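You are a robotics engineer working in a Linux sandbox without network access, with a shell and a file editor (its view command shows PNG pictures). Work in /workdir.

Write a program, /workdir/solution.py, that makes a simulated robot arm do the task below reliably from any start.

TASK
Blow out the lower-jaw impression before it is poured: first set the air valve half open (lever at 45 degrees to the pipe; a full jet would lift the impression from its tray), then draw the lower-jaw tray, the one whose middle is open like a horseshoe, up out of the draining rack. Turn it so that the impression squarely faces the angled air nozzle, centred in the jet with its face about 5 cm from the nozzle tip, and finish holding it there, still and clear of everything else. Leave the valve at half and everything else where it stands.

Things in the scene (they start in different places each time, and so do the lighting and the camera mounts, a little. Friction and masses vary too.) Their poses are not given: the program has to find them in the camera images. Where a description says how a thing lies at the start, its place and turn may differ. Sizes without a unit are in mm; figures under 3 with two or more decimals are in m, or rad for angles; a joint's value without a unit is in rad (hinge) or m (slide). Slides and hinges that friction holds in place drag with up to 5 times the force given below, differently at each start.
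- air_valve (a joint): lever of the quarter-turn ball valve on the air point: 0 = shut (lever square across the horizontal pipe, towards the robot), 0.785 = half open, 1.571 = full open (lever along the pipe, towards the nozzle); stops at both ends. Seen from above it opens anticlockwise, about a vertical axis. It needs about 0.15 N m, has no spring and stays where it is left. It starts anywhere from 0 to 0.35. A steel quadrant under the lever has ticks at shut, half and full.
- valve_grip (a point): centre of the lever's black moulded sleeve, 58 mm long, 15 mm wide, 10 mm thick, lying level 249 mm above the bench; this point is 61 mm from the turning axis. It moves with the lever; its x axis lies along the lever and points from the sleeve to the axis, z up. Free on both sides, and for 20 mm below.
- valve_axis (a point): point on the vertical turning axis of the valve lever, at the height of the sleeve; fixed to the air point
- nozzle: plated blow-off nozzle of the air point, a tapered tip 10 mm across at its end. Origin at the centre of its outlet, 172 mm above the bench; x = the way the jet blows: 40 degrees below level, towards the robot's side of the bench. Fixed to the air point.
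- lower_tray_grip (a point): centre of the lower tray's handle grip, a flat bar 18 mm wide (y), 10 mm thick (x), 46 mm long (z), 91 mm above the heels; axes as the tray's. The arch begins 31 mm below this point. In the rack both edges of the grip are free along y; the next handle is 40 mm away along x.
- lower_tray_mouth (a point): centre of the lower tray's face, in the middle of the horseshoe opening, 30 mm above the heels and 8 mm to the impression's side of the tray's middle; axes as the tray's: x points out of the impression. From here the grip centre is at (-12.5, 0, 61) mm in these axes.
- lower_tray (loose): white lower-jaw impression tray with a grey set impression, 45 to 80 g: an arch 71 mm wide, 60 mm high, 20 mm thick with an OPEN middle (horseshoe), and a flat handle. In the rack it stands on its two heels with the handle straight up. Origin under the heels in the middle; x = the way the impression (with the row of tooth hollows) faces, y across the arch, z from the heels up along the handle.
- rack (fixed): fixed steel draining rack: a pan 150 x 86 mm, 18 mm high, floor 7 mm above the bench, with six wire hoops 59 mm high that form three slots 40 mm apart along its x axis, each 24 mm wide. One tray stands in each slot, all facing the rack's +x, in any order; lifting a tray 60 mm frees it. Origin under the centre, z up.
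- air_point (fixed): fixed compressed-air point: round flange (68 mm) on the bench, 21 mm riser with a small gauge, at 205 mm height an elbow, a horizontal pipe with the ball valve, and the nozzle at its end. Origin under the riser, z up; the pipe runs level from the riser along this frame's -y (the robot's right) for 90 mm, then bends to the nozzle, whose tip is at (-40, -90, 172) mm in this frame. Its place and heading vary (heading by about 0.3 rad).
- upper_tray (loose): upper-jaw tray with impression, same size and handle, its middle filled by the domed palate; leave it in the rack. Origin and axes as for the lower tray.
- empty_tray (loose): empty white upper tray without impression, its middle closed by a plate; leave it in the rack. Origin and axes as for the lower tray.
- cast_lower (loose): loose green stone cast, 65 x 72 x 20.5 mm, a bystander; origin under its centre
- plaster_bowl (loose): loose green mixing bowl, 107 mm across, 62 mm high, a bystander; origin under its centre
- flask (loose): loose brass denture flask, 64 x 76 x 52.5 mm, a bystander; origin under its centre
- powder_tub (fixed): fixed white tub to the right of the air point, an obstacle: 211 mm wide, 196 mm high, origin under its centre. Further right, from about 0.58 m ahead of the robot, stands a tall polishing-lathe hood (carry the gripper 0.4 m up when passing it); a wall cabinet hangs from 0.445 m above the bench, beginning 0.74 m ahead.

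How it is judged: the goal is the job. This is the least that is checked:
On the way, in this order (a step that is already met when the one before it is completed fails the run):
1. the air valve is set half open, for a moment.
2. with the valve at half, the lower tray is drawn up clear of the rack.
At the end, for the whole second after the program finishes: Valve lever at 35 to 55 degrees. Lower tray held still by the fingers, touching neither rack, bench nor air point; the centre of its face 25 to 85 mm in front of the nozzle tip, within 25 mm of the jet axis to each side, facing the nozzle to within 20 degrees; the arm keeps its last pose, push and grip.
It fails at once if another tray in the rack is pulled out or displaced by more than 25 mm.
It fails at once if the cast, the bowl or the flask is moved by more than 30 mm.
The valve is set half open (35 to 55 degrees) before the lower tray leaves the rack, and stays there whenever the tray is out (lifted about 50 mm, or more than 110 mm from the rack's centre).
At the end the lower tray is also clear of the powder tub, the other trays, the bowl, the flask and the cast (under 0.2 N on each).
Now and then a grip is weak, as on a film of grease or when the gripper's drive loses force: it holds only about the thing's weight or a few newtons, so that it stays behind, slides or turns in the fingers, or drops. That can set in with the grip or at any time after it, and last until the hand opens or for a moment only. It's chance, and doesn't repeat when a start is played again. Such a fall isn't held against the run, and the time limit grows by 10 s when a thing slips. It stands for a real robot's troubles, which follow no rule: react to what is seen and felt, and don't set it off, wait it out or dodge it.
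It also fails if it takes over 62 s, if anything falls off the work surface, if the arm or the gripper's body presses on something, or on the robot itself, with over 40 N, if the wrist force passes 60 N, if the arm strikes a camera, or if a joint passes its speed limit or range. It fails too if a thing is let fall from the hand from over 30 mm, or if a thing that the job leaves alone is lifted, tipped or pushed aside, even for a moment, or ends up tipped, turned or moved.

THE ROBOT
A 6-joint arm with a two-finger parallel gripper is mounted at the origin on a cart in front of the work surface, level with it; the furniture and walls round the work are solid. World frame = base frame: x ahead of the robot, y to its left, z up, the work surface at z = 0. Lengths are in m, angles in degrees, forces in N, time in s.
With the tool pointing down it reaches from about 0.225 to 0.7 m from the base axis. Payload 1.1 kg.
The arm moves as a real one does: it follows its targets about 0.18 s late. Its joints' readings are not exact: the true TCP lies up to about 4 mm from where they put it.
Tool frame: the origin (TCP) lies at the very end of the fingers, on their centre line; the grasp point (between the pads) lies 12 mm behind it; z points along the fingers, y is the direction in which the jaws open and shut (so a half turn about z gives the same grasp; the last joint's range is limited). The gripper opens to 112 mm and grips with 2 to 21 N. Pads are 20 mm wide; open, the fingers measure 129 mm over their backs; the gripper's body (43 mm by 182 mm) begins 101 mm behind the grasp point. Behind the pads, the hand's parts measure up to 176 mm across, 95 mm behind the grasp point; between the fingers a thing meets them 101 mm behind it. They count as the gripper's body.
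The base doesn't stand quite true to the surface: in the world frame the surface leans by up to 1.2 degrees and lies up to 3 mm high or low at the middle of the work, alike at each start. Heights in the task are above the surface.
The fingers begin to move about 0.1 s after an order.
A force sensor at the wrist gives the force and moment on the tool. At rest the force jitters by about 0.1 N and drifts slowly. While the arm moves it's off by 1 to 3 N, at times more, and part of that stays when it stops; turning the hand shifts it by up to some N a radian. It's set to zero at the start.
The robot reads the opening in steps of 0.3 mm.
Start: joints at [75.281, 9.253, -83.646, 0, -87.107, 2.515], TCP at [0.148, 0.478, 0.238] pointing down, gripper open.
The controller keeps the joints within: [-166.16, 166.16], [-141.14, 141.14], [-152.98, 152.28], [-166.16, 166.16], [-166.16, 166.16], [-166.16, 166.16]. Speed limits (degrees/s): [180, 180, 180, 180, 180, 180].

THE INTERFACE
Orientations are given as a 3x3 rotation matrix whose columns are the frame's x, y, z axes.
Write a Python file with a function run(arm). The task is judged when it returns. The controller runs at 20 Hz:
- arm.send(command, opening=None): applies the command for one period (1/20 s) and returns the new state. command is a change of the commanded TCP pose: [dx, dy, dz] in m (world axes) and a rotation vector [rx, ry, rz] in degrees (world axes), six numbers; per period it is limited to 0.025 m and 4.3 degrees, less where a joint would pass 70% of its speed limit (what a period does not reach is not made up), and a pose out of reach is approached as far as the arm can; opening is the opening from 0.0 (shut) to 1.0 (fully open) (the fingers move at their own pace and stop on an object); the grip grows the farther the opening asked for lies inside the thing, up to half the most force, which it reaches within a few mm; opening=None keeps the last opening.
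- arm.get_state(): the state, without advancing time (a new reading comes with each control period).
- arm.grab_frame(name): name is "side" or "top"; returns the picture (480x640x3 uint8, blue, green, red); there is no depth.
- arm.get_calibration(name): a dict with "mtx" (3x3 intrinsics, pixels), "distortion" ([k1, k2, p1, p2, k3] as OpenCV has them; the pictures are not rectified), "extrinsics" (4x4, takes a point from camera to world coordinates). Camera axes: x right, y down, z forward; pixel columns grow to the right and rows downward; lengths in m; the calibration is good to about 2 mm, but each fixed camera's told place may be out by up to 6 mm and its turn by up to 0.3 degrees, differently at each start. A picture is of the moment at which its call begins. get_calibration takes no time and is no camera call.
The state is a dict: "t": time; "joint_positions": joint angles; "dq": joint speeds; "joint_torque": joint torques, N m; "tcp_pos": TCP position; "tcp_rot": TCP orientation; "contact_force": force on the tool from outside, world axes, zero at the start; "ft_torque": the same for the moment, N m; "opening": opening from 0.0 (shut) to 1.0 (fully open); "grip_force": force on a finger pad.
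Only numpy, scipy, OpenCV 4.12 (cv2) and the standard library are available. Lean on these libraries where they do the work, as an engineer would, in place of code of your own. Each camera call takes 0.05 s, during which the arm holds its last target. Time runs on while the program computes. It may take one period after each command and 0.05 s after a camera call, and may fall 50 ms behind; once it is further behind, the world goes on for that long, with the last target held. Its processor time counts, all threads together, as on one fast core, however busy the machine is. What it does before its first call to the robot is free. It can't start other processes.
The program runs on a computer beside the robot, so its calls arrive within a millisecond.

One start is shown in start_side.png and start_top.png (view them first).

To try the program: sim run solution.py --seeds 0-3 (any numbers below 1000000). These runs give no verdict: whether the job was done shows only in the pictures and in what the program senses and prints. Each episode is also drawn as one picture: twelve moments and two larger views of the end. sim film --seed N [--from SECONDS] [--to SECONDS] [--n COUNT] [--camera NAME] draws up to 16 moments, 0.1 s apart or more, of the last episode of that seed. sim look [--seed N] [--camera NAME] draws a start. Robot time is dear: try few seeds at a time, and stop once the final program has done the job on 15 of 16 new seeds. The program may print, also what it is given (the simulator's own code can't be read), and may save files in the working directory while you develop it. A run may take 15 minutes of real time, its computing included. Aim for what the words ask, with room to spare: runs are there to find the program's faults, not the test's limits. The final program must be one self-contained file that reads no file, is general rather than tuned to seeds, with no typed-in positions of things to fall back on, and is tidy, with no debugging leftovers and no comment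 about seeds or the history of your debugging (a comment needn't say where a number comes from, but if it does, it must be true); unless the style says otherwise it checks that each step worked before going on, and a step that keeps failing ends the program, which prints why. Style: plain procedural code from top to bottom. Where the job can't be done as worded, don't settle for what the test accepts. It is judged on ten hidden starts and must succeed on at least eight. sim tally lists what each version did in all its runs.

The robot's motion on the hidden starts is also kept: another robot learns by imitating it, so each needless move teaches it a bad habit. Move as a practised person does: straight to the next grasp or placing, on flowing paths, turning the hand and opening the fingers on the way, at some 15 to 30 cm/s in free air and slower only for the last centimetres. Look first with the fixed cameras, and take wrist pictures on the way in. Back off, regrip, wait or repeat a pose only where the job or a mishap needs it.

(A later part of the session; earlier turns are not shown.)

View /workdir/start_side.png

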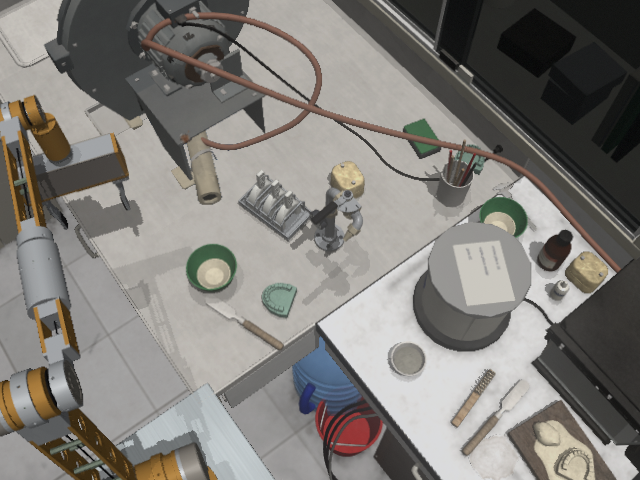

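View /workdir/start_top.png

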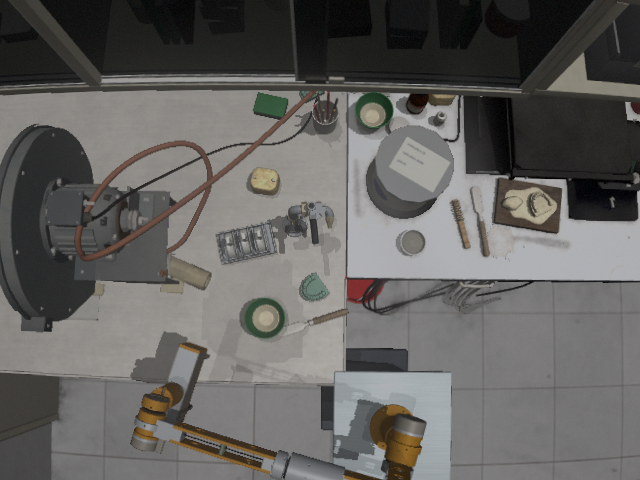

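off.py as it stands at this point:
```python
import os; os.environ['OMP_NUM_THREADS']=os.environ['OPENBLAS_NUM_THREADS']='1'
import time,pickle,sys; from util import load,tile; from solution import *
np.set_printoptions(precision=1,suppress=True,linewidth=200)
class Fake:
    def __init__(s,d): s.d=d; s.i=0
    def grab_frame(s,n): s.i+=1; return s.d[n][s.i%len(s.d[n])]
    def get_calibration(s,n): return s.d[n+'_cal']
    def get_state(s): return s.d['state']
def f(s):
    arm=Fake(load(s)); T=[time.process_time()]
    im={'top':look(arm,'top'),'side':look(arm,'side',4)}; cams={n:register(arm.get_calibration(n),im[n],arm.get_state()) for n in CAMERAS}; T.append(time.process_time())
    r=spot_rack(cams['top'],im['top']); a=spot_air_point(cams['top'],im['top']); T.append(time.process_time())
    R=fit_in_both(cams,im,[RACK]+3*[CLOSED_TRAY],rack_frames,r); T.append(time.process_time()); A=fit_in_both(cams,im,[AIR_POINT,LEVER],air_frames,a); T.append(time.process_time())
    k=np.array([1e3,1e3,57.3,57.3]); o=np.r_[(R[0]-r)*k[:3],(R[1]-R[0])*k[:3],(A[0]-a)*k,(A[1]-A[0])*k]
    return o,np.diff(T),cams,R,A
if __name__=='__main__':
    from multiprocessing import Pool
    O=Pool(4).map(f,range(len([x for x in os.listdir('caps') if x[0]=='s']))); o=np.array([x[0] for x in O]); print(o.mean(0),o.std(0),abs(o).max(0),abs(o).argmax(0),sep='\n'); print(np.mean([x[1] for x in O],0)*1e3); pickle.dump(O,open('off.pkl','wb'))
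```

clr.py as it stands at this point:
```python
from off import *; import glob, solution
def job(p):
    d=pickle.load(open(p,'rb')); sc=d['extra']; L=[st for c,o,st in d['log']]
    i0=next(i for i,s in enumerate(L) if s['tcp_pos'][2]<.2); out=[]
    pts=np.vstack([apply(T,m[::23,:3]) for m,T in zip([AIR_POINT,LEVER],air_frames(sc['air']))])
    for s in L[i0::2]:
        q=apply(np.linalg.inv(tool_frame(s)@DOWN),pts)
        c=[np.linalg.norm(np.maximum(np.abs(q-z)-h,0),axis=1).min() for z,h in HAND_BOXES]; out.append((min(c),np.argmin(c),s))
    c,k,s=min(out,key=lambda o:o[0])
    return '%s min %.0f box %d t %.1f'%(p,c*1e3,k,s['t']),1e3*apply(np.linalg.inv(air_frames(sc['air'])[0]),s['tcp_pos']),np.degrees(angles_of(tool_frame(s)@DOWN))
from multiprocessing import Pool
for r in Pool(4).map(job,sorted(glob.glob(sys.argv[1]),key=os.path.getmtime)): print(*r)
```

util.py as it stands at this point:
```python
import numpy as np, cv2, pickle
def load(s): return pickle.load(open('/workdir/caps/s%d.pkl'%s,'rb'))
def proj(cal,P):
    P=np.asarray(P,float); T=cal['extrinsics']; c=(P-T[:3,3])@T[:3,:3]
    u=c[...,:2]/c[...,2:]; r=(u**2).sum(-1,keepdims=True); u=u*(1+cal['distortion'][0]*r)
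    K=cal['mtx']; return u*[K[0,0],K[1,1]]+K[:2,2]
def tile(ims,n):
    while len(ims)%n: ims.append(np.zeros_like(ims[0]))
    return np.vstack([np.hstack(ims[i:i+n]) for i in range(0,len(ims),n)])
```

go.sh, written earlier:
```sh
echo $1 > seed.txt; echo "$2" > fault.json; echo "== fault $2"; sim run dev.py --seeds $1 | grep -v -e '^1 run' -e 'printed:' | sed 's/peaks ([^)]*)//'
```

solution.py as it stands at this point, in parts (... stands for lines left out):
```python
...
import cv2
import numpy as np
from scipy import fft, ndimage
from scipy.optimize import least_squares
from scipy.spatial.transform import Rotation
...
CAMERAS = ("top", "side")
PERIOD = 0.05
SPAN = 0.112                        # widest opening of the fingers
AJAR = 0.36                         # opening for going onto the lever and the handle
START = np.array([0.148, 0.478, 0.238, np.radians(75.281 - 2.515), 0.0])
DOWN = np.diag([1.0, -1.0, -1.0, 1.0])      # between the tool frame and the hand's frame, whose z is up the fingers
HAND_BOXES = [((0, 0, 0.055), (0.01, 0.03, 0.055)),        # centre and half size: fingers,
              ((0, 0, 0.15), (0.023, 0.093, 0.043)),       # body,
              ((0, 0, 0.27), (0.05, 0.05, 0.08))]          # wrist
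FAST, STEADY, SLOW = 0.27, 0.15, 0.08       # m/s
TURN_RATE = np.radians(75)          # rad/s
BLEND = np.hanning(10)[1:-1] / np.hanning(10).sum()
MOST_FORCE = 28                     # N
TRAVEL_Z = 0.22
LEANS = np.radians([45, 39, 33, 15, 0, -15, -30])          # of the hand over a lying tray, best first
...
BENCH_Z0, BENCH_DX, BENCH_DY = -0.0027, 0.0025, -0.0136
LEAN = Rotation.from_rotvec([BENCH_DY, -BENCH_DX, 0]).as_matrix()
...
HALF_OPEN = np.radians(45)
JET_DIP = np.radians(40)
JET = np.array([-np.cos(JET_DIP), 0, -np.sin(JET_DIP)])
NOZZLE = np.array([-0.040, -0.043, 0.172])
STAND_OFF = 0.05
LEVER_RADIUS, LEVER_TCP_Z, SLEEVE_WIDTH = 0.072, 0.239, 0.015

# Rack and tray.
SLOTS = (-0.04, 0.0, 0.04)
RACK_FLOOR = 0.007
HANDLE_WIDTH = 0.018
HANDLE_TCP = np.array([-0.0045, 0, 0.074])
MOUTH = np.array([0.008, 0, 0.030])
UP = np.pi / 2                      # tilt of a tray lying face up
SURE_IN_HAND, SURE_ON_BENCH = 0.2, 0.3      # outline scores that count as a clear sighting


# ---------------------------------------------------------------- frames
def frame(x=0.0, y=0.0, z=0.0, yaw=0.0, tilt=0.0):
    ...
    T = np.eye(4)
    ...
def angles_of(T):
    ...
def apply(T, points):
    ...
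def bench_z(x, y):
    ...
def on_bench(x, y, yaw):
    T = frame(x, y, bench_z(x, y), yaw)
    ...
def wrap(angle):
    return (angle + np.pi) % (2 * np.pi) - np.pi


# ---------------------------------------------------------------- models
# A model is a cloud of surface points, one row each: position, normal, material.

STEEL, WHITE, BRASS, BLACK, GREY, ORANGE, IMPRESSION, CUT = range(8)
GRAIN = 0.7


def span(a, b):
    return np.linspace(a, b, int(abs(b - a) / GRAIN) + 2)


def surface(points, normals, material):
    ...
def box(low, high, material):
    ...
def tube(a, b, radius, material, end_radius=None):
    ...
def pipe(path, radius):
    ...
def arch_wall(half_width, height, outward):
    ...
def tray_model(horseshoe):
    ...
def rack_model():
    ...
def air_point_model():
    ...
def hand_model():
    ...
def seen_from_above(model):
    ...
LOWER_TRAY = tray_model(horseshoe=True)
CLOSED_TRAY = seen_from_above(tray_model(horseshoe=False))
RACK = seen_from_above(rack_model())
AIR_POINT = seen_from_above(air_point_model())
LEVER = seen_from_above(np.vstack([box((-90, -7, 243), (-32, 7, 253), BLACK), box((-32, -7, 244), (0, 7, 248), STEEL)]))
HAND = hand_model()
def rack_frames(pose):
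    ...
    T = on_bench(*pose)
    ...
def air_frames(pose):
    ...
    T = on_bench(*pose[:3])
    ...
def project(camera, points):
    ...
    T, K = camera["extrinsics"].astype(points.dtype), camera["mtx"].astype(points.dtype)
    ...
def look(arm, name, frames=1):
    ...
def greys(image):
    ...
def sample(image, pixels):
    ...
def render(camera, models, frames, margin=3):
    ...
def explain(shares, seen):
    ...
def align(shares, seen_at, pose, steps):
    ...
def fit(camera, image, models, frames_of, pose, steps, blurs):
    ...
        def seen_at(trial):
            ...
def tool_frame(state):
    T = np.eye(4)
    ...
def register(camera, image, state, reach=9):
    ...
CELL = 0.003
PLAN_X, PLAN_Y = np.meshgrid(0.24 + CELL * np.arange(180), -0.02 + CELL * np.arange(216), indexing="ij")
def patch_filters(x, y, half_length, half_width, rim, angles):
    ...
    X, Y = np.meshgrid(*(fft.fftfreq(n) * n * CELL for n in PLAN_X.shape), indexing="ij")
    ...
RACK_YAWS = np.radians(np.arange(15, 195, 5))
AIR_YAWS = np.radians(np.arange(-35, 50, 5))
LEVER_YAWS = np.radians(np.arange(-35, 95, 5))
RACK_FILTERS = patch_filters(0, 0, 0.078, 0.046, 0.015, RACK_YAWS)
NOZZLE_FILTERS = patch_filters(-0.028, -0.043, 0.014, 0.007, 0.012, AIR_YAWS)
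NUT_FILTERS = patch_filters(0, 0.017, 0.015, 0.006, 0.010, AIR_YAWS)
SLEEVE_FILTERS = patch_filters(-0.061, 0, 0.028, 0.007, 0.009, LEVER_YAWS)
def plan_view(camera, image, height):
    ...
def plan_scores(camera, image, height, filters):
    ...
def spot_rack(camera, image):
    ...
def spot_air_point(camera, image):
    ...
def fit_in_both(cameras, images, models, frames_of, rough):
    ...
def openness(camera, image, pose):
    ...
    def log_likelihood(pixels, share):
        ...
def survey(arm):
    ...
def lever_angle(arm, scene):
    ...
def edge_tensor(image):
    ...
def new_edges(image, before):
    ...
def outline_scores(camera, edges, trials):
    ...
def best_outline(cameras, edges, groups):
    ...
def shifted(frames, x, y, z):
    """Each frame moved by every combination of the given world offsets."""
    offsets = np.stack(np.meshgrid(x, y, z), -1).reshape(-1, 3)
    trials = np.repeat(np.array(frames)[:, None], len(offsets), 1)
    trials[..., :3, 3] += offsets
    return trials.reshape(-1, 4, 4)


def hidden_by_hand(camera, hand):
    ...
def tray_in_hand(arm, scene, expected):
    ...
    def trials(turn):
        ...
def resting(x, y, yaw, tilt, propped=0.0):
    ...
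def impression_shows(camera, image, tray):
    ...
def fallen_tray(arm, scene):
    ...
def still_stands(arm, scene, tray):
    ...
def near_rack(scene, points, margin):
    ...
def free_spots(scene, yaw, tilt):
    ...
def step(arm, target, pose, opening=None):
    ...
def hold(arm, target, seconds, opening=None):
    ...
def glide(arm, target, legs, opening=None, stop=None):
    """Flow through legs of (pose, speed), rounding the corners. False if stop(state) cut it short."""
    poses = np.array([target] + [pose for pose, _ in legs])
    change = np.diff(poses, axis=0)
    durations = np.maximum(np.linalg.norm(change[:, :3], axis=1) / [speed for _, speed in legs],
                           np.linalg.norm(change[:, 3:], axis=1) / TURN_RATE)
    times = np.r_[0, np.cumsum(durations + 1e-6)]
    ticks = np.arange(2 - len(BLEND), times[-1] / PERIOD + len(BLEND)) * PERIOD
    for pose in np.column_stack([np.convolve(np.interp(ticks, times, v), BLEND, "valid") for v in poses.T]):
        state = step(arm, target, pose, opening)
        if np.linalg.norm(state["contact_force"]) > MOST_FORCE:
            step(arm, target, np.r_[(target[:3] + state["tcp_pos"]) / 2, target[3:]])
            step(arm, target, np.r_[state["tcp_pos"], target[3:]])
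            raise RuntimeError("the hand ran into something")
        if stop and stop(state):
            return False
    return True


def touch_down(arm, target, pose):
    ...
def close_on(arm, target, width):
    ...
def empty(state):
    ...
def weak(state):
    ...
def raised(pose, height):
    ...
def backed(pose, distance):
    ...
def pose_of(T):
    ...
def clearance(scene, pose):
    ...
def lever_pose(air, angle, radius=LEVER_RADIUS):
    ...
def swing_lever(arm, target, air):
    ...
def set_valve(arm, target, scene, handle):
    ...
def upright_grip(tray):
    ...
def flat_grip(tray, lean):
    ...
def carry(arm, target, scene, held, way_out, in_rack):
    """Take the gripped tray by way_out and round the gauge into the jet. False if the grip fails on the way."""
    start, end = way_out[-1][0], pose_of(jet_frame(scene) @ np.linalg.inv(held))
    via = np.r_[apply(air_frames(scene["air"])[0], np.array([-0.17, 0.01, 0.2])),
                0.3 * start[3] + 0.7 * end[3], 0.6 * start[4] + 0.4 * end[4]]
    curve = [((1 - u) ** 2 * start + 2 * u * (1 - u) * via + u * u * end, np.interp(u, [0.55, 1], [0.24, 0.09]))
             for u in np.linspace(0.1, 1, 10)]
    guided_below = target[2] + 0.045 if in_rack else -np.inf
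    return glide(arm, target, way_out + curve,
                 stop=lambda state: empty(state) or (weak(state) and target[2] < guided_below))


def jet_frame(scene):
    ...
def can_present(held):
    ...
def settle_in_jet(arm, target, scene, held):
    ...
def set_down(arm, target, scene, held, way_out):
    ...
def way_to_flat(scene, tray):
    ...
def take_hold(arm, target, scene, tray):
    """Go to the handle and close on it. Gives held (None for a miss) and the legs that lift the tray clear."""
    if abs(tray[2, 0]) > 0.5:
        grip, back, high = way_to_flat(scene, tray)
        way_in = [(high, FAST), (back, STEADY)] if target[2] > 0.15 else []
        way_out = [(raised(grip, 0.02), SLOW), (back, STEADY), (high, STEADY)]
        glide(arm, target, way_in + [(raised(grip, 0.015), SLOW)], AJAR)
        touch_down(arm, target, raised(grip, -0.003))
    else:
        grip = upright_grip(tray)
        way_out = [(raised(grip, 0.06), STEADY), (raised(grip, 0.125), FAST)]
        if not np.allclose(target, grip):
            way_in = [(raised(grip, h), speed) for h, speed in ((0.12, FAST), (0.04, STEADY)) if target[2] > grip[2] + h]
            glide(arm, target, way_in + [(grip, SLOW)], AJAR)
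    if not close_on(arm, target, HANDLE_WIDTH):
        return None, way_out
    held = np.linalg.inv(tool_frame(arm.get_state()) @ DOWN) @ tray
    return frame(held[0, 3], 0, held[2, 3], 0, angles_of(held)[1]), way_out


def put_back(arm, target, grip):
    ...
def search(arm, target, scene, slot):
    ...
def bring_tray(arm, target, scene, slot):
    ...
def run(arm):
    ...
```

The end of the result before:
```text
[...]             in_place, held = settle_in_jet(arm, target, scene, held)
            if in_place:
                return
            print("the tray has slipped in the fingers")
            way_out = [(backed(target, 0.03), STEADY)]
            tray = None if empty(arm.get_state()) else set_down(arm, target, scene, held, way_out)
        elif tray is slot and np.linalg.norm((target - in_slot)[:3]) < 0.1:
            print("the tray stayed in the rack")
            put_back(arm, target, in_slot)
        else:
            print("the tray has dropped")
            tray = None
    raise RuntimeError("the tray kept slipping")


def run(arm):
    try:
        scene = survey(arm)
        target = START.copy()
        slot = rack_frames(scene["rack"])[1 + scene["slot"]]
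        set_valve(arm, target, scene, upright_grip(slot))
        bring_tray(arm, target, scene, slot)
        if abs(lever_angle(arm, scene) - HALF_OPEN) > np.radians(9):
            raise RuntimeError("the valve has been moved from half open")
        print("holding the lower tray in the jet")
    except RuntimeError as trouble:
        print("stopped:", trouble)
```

```bash
cd /workdir; cat > clr2.py <<'E'
from off import *; import glob
from scipy.spatial import cKDTree
def job(p):
    d=pickle.load(open(p,'rb')); sc=d['extra']; L=[st for c,o,st in d['log']]; F=rack_frames(sc['rack'])
    oth=cKDTree(np.vstack([apply(F[1+i],CLOSED_TRAY[::5,:3]) for i in range(3) if i!=sc['slot']])); ap=cKDTree(apply(air_frames(sc['air'])[0],AIR_POINT[::9,:3]))
    i0=max(i for i,s in enumerate(L) if s['tcp_pos'][2]<.12); out=[]
    for slide in (0,.015,.028):
        P=[apply(tool_frame(s)@DOWN@frame(*(-HANDLE_TCP-[0,0,slide])),LOWER_TRAY[::29,:3]) for s in L[i0:]]
        out+=[min(oth.query(q)[0].min() for q in P),min(ap.query(q)[0].min() for q in P)]
    return p,sc['slot'],np.array(out)*1e3
from multiprocessing import Pool
for r in Pool(4).map(job,sorted(glob.glob(sys.argv[1]))): print(*r)
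E
python3 clr2.py 'runs/???????.pkl'; python3 -c "
from off import *
O=pickle.load(open('off.pkl','rb')); c=[]
for o in O:
    sc={'air':np.mean(o[4],0),'rack':np.mean(o[3],0)}; sc['air'][3]=.785; g=upright_grip(rack_frames(sc['rack'])[1])
    q=apply(np.linalg.inv(frame(*g)),np.vstack([apply(T,m[::9,:3]) for T,m in zip(air_frames(sc['air']),[AIR_POINT,LEVER])]))
    c.append(min(np.linalg.norm(np.maximum(abs(q-z)-h,0),axis=1).min() for z,h in HAND_BOXES))
print(np.sort(c)[:6]*1e3,np.argsort(c)[:6])"
```

```text
runs/1940063.pkl 2 [13.1 35.   0.4 32.2  0.3 28.8]
runs/1943911.pkl 0 [22.5 41.5 22.3 35.8 22.1 32.4]
runs/1963124.pkl 1 [13.  42.4  0.5 36.1  0.1 32.3]
runs/1963383.pkl 1 [11.9 41.   0.3 36.8  0.3 33.5]
runs/1963498.pkl 2 [12.4 41.3  0.3 35.6  0.3 31.8]
runs/1968622.pkl 1 [12.5 40.3  0.5 35.3  0.6 31.5]
runs/1970359.pkl 2 [12.2 41.6  0.3 35.2  0.2 31.3]
runs/1973218.pkl 1 [12.9 28.9  0.3 26.6  0.3 25.6]
runs/1973302.pkl 2 [12.6 42.3  0.2 36.1  0.3 32.3]
runs/1978476.pkl 0 [20.6 25.2 20.5 23.3 20.4 22.4]
runs/1986070.pkl 2 [12.4 32.3  0.3 29.6  0.3 27.6]
runs/1989215.pkl 0 [20.4 39.7 13.  35.5  9.6 32.5]
[15.6 30.3 30.6 42.  42.9 51.4] [25  3 34 29 22 17]
```

```bash
cd /workdir; python3 - <<'E'
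import re
s=open('solution.py').read()
s=s.replace("(raised(grip, 0.125), FAST)]","(raised(grip, DRAW_HEIGHT), FAST)]").replace("np.array([-0.17, 0.01, 0.2])","np.array([-0.17, 0.01, 0.24])")
s=s.replace("HANDLE_WIDTH = 0.018\n","DRAW_HEIGHT = 0.152                 # clears the other handles even if the tray slides down in the fingers\nHANDLE_WIDTH = 0.018\n")
s=re.sub(r"\bLEAN\b","BENCH_TURN",s)
s=s.replace("STEEL, WHITE, BRASS, BLACK, GREY, ORANGE, IMPRESSION, CUT = range(8)\nGRAIN = 0.7","STEEL, WHITE, BRASS, BLACK, GREY, ORANGE, IMPRESSION, CUT = range(8)     # CUT: drawn, but not compared\nGRAIN = 0.7                         # spacing of the points")
s=s.replace("of the given world offsets","of the given offsets")
s=s.replace("""            way_in = [(raised(grip, h), speed) for h, speed in ((0.12, FAST), (0.04, STEADY)) if target[2] > grip[2] + h]
""","""            way_in = [(raised(grip, h), v) for h, v in ((0.12, FAST), (0.04, STEADY)) if target[2] > grip[2] + h]
""")
s=s.replace("""            step(arm, target, np.r_[(target[:3] + state["tcp_pos"]) / 2, target[3:]])
            step(arm, target, np.r_[state["tcp_pos"], target[3:]])
""","""            step(arm, target, np.r_[state["tcp_pos"], target[3:]])
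""")
open('solution.py','w').write(s)
E
bash go.sh 39 '[]'; bash go.sh 8 '[]'; python3 clr2.py 'runs/*_3[45].pkl'; python3 clr.py 'runs/*_3[45].pkl'
sim run solution.py --seeds 1000-1007 | sed 's/peaks ([^)]*)//' | grep -v printed:
```

```text
== fault []
seed 39: ran (13.17 s, 0.47 s of it while the program computed)
  : {'wrist_N': 7.28, 'joint_speed': 0.36}
    valve at 44 degrees
    tray 4 mm and 4 degrees from its place in the jet
    holding the lower tray in the jet
    log 39_34
seed 39 drawn, picture: /workdir/pics/film_92_39.png
== fault []
seed 8: ran (13.02 s, 0.42 s of it while the program computed)
  : {'wrist_N': 12.1, 'joint_speed': 0.37}
    valve at 44 degrees
    tray 1 mm and 2 degrees from its place in the jet
    holding the lower tray in the jet
    log 8_35
seed 8 drawn, picture: /workdir/pics/film_93_8.png
runs/39_34.pkl 2 [22.4 41.3 22.1 33.8 14.1 28.4]
runs/8_35.pkl 2 [23.3 41.4 23.  33.7 12.7 28.6]
runs/39_34.pkl min 66 box 0 t 10.9 [-130.9  -15.4  192.7] [25.7 32. ]
runs/8_35.pkl min 65 box 0 t 10.7 [-132.5   -7.2  198.9] [32.8 29.9]
seed 1000: ran (12.21 s, 0.46 s of it while the program computed)
  : {'wrist_N': 7.64, 'joint_speed': 0.59}
    valve at 45 degrees
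    tray 3 mm and 2 degrees from its place in the jet
    holding the lower tray in the jet
seed 1001: ran (12.62 s, 0.47 s of it while the program computed)
  : {'wrist_N': 12.01, 'joint_speed': 0.62}
    valve at 43 degrees
    tray 1 mm and 2 degrees from its place in the jet
    holding the lower tray in the jet
seed 1002: ran (12.87 s, 0.42 s of it while the program computed)
  : {'wrist_N': 15.82, 'joint_speed': 0.51}
    valve at 46 degrees
    tray 2 mm and 2 degrees from its place in the jet
    holding the lower tray in the jet
seed 1003: ran (12.67 s, 0.47 s of it while the program computed)
  : {'wrist_N': 8.17, 'joint_speed': 0.36}
    valve at 44 degrees
    tray 3 mm and 2 degrees from its place in the jet
    holding the lower tray in the jet
seed 1004: ran (12.06 s, 0.46 s of it while the program computed)
  : {'wrist_N': 7.07, 'joint_speed': 0.44}
    valve at 43 degrees
    tray 2 mm and 1 degrees from its place in the jet
    holding the lower tray in the jet
seed 1005: ran (12.45 s, 0.4 s of it while the program computed)
  : {'wrist_N': 6.99, 'joint_speed': 0.45}
    valve at 43 degrees
    tray 5 mm and 4 degrees from its place in the jet
    holding the lower tray in the jet
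seed 1006: ran (12.19 s, 0.39 s of it while the program computed)
  : {'wrist_N': 12.08, 'joint_speed': 0.43}
    valve at 47 degrees
    tray 2 mm and 2 degrees from its place in the jet
    holding the lower tray in the jet
seed 1007: ran (12.82 s, 0.47 s of it while the program computed)
  : {'wrist_N': 12.05, 'joint_speed': 0.37}
    valve at 45 degrees
    tray 3 mm and 1 degrees from its place in the jet
    holding the lower tray in the jet
seed 1000 drawn, picture: /workdir/pics/film_101_1000.png
seed 1001 drawn, picture: /workdir/pics/film_101_1001.png
seed 1002 drawn, picture: /workdir/pics/film_101_1002.png
seed 1003 drawn, picture: /workdir/pics/film_101_1003.png
seed 1004 drawn, picture: /workdir/pics/film_101_1004.png
seed 1005 drawn, picture: /workdir/pics/film_101_1005.png
seed 1006 drawn, picture: /workdir/pics/film_101_1006.png
seed 1007 drawn, picture: /workdir/pics/film_101_1007.png
8 run
```

```bash
cd /workdir; sim run solution.py --seeds 1008-1015 | sed 's/peaks ([^)]*)//' | grep -v -e printed: -e drawn; python3 -c "
from util import *; import glob
ims=[]
for s in range(1000,1016):
    f=cv2.imread(glob.glob('pics/film_*_%d.png'%s)[0])[675:]
    a=cv2.resize(f[155:255,215:375],None,fx=3,fy=3,interpolation=cv2.INTER_CUBIC); cv2.putText(a,str(s),(2,18),0,.6,(0,0,255),2); ims.append(a)
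cv2.imwrite('z1.png',tile(ims,4))"; sim tally | tail -8
```

View /workdir/z1.png

```text
seed 1008: ran (12.19 s, 0.44 s of it while the program computed)
  : {'wrist_N': 8.36, 'joint_speed': 0.54}
    valve at 43 degrees
    tray 6 mm and 2 degrees from its place in the jet
    holding the lower tray in the jet
seed 1009: ran (12.83 s, 0.48 s of it while the program computed)
  : {'wrist_N': 7.35, 'joint_speed': 0.56}
    valve at 45 degrees
    tray 2 mm and 2 degrees from its place in the jet
    holding the lower tray in the jet
seed 1010: ran (12.28 s, 0.48 s of it while the program computed)
  : {'wrist_N': 15.88, 'joint_speed': 0.39}
    valve at 46 degrees
    tray 5 mm and 1 degrees from its place in the jet
    holding the lower tray in the jet
seed 1011: ran (12.36 s, 0.46 s of it while the program computed)
  : {'wrist_N': 15.56, 'joint_speed': 0.42}
    valve at 44 degrees
    tray 3 mm and 1 degrees from its place in the jet
    holding the lower tray in the jet
seed 1012: ran (12.48 s, 0.48 s of it while the program computed)
  : {'wrist_N': 6.98, 'joint_speed': 0.45}
    valve at 44 degrees
    tray 3 mm and 2 degrees from its place in the jet
    holding the lower tray in the jet
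seed 1013: ran (14.02 s, 0.42 s of it while the program computed)
  : {'wrist_N': 4.59, 'joint_speed': 0.36}
    valve at 44 degrees
    the tray stayed in the rack
    tray 3 mm and 2 degrees from its place in the jet
    holding the lower tray in the jet
seed 1014: ran (12.09 s, 0.39 s of it while the program computed)
  : {'wrist_N': 8.81, 'joint_speed': 0.49}
    valve at 45 degrees
    tray 3 mm and 2 degrees from its place in the jet
    holding the lower tray in the jet
seed 1015: ran (12.79 s, 0.44 s of it while the program computed)
  : {'wrist_N': 11.65, 'joint_speed': 0.39}
    valve at 45 degrees
    tray 3 mm and 1 degrees from its place in the jet
    holding the lower tray in the jet
8 run
version 3, cap.py: 32 runs, on seeds 16-47; peak wrist force 0 N, highest fall 0 mm, largest shift of a thing to be left alone 0 mm
version 4, hover.py: 3 runs, on seeds 1,4,7; peak wrist force 1 N, highest fall 0 mm, largest shift of a thing to be left alone 0 mm
version 5, touch.py: 1 runs, on seeds 7; peak wrist force 19 N, highest fall 0 mm, largest shift of a thing to be left alone 0 mm
version 6, touch.py: 1 runs, on seeds 7; peak wrist force 6 N, highest fall 0 mm, largest shift of a thing to be left alone 0 mm
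version 7, dev.py: 15 runs, on seeds 0-14; peak wrist force 15 N, highest fall 0 mm, largest shift of a thing to be left alone 0 mm
version 8, dev.py: 18 runs, on seeds 16-28; peak wrist force 16 N, highest fall 112 mm, largest shift of a thing to be left alone 14 mm
version 9, dev.py: 6 runs, on seeds 8,34-35,39,42,44; peak wrist force 14 N, highest fall 0 mm, largest shift of a thing to be left alone 0 mm
version 10, solution.py as it stands: 16 runs, on seeds 1000-1015; peak wrist force 16 N, highest fall 0 mm, largest shift of a thing to be left alone 0 mm
```

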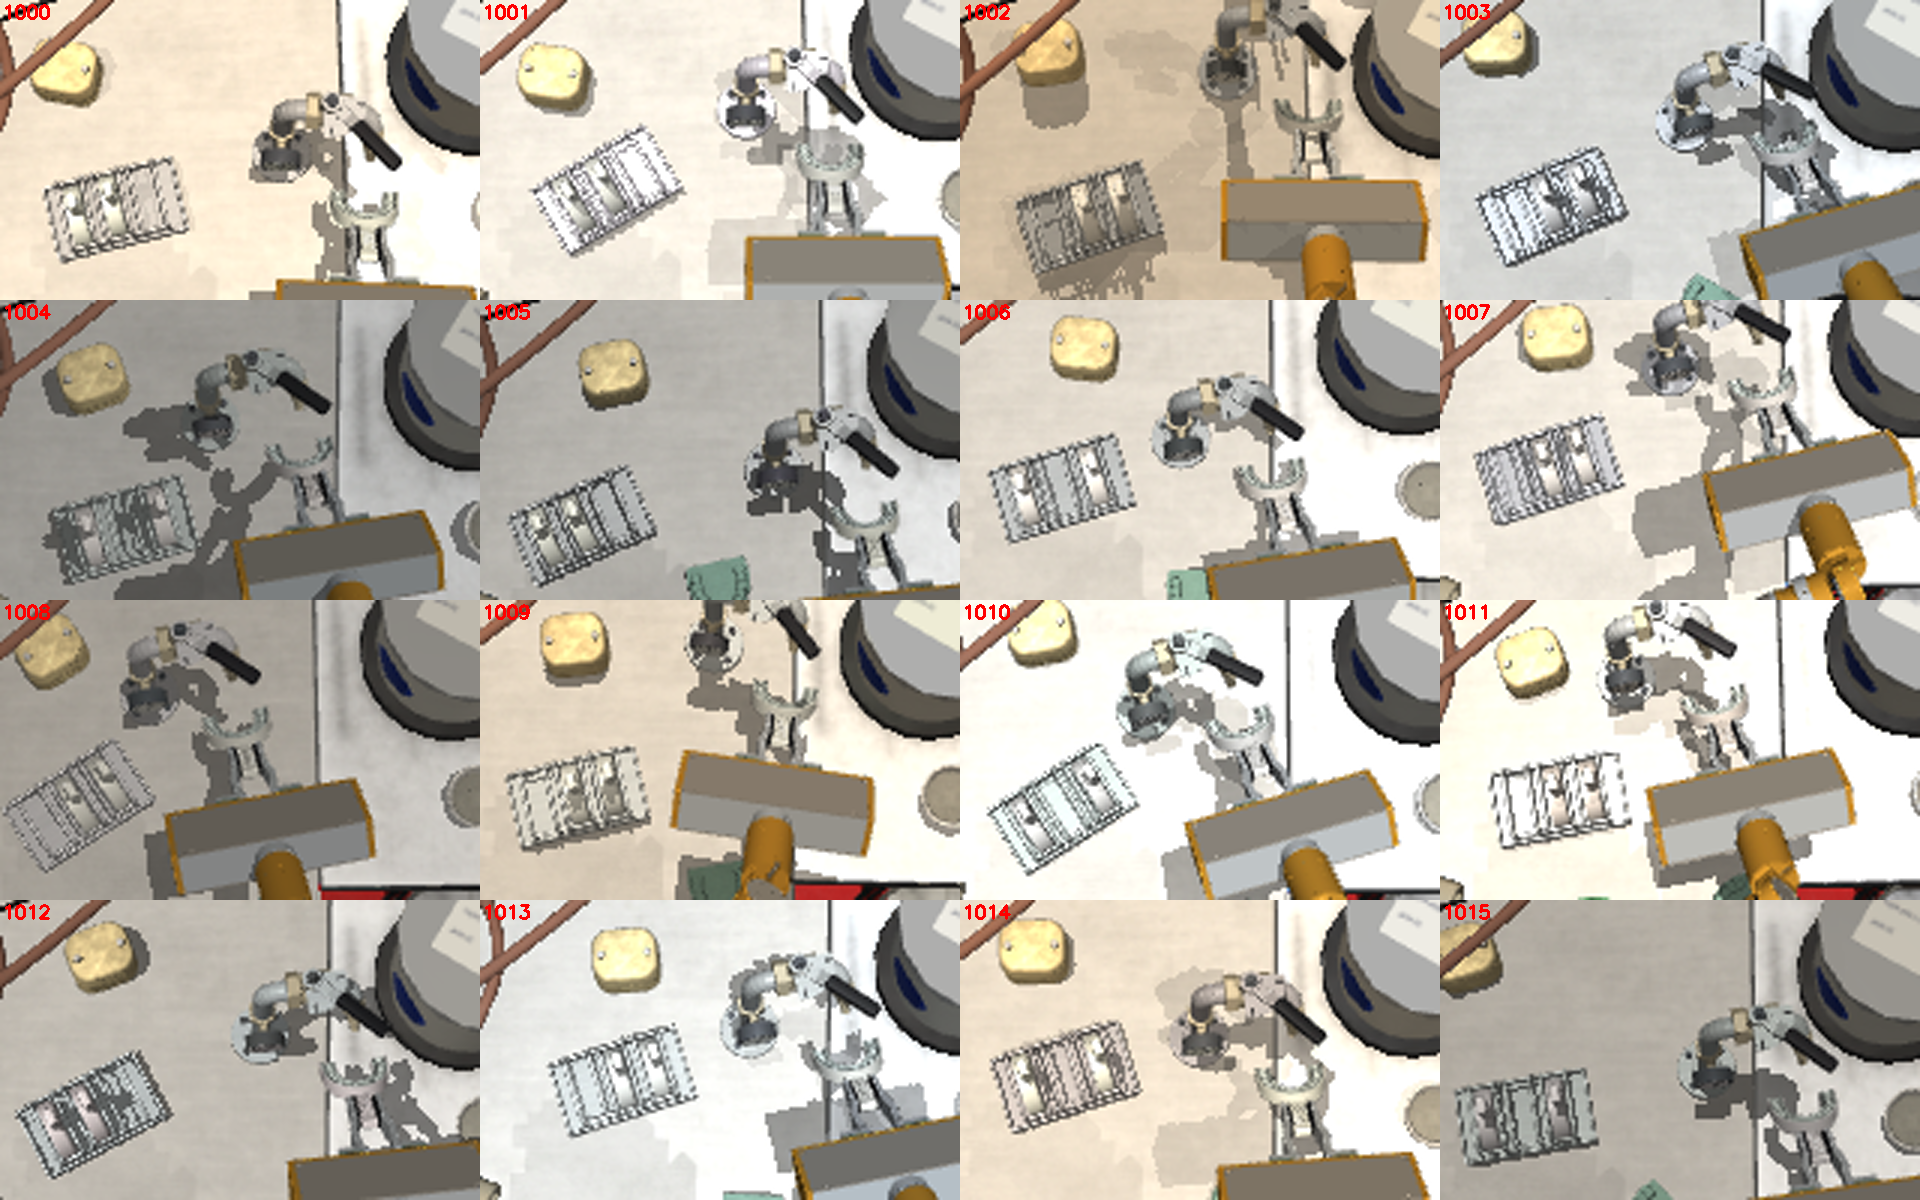

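```bash
cd /workdir; cat > last.py <<'E'
from off import *
class Dry(Fake):
    def send(s,c,o=None): return s.d['state']
for k in ('18_23','26_26','25_28','21_19','28_29'):
    d=pickle.load(open('runs/%s.pkl'%k,'rb')); sc=d['extra']; slot=rack_frames(sc['rack'])[1+sc['slot']]
    F=[x for x in d['frames'][5:] if np.linalg.norm(x[1]['tcp_pos']-START[:3])<.02][:4]
    arm=Dry({'top':[f for n,_,f in F if n=='top'],'side':[f for n,_,f in F if n=='side'],'state':F[0][1]})
    print(k,'untouched slot seen:',still_stands(Fake({'side':[d['frames'][1][2]]}),sc,slot),end=' ')
    try:
        t=START.copy(); T=search(arm,t,sc,slot); take_hold(arm,t,sc,T); print('  found',(T[:3,3]*1e3).round(),np.degrees(angles_of(T)).round())
    except RuntimeError as e: print('  ',e)
E
python3 last.py; grep -n -i -E 'DEV|seed|debug|open\(' solution.py; wc -l solution.py
```

```text
18_23 untouched slot seen: True looking for the tray
  found [483. 155.   6.] [-10.  76.]
26_26 untouched slot seen: True looking for the tray
  found [554. 219.   6.] [-11.  90.]
25_28 untouched slot seen: True looking for the tray
  found [542. 180.   6.] [-139.  -90.]
21_19 untouched slot seen: True looking for the tray
   the tray has dropped and is neither upright in its slot nor flat on the bench
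28_29 untouched slot seen: True looking for the tray
   the tray has dropped and is neither upright in its slot nor flat on the bench
928 solution.py
```

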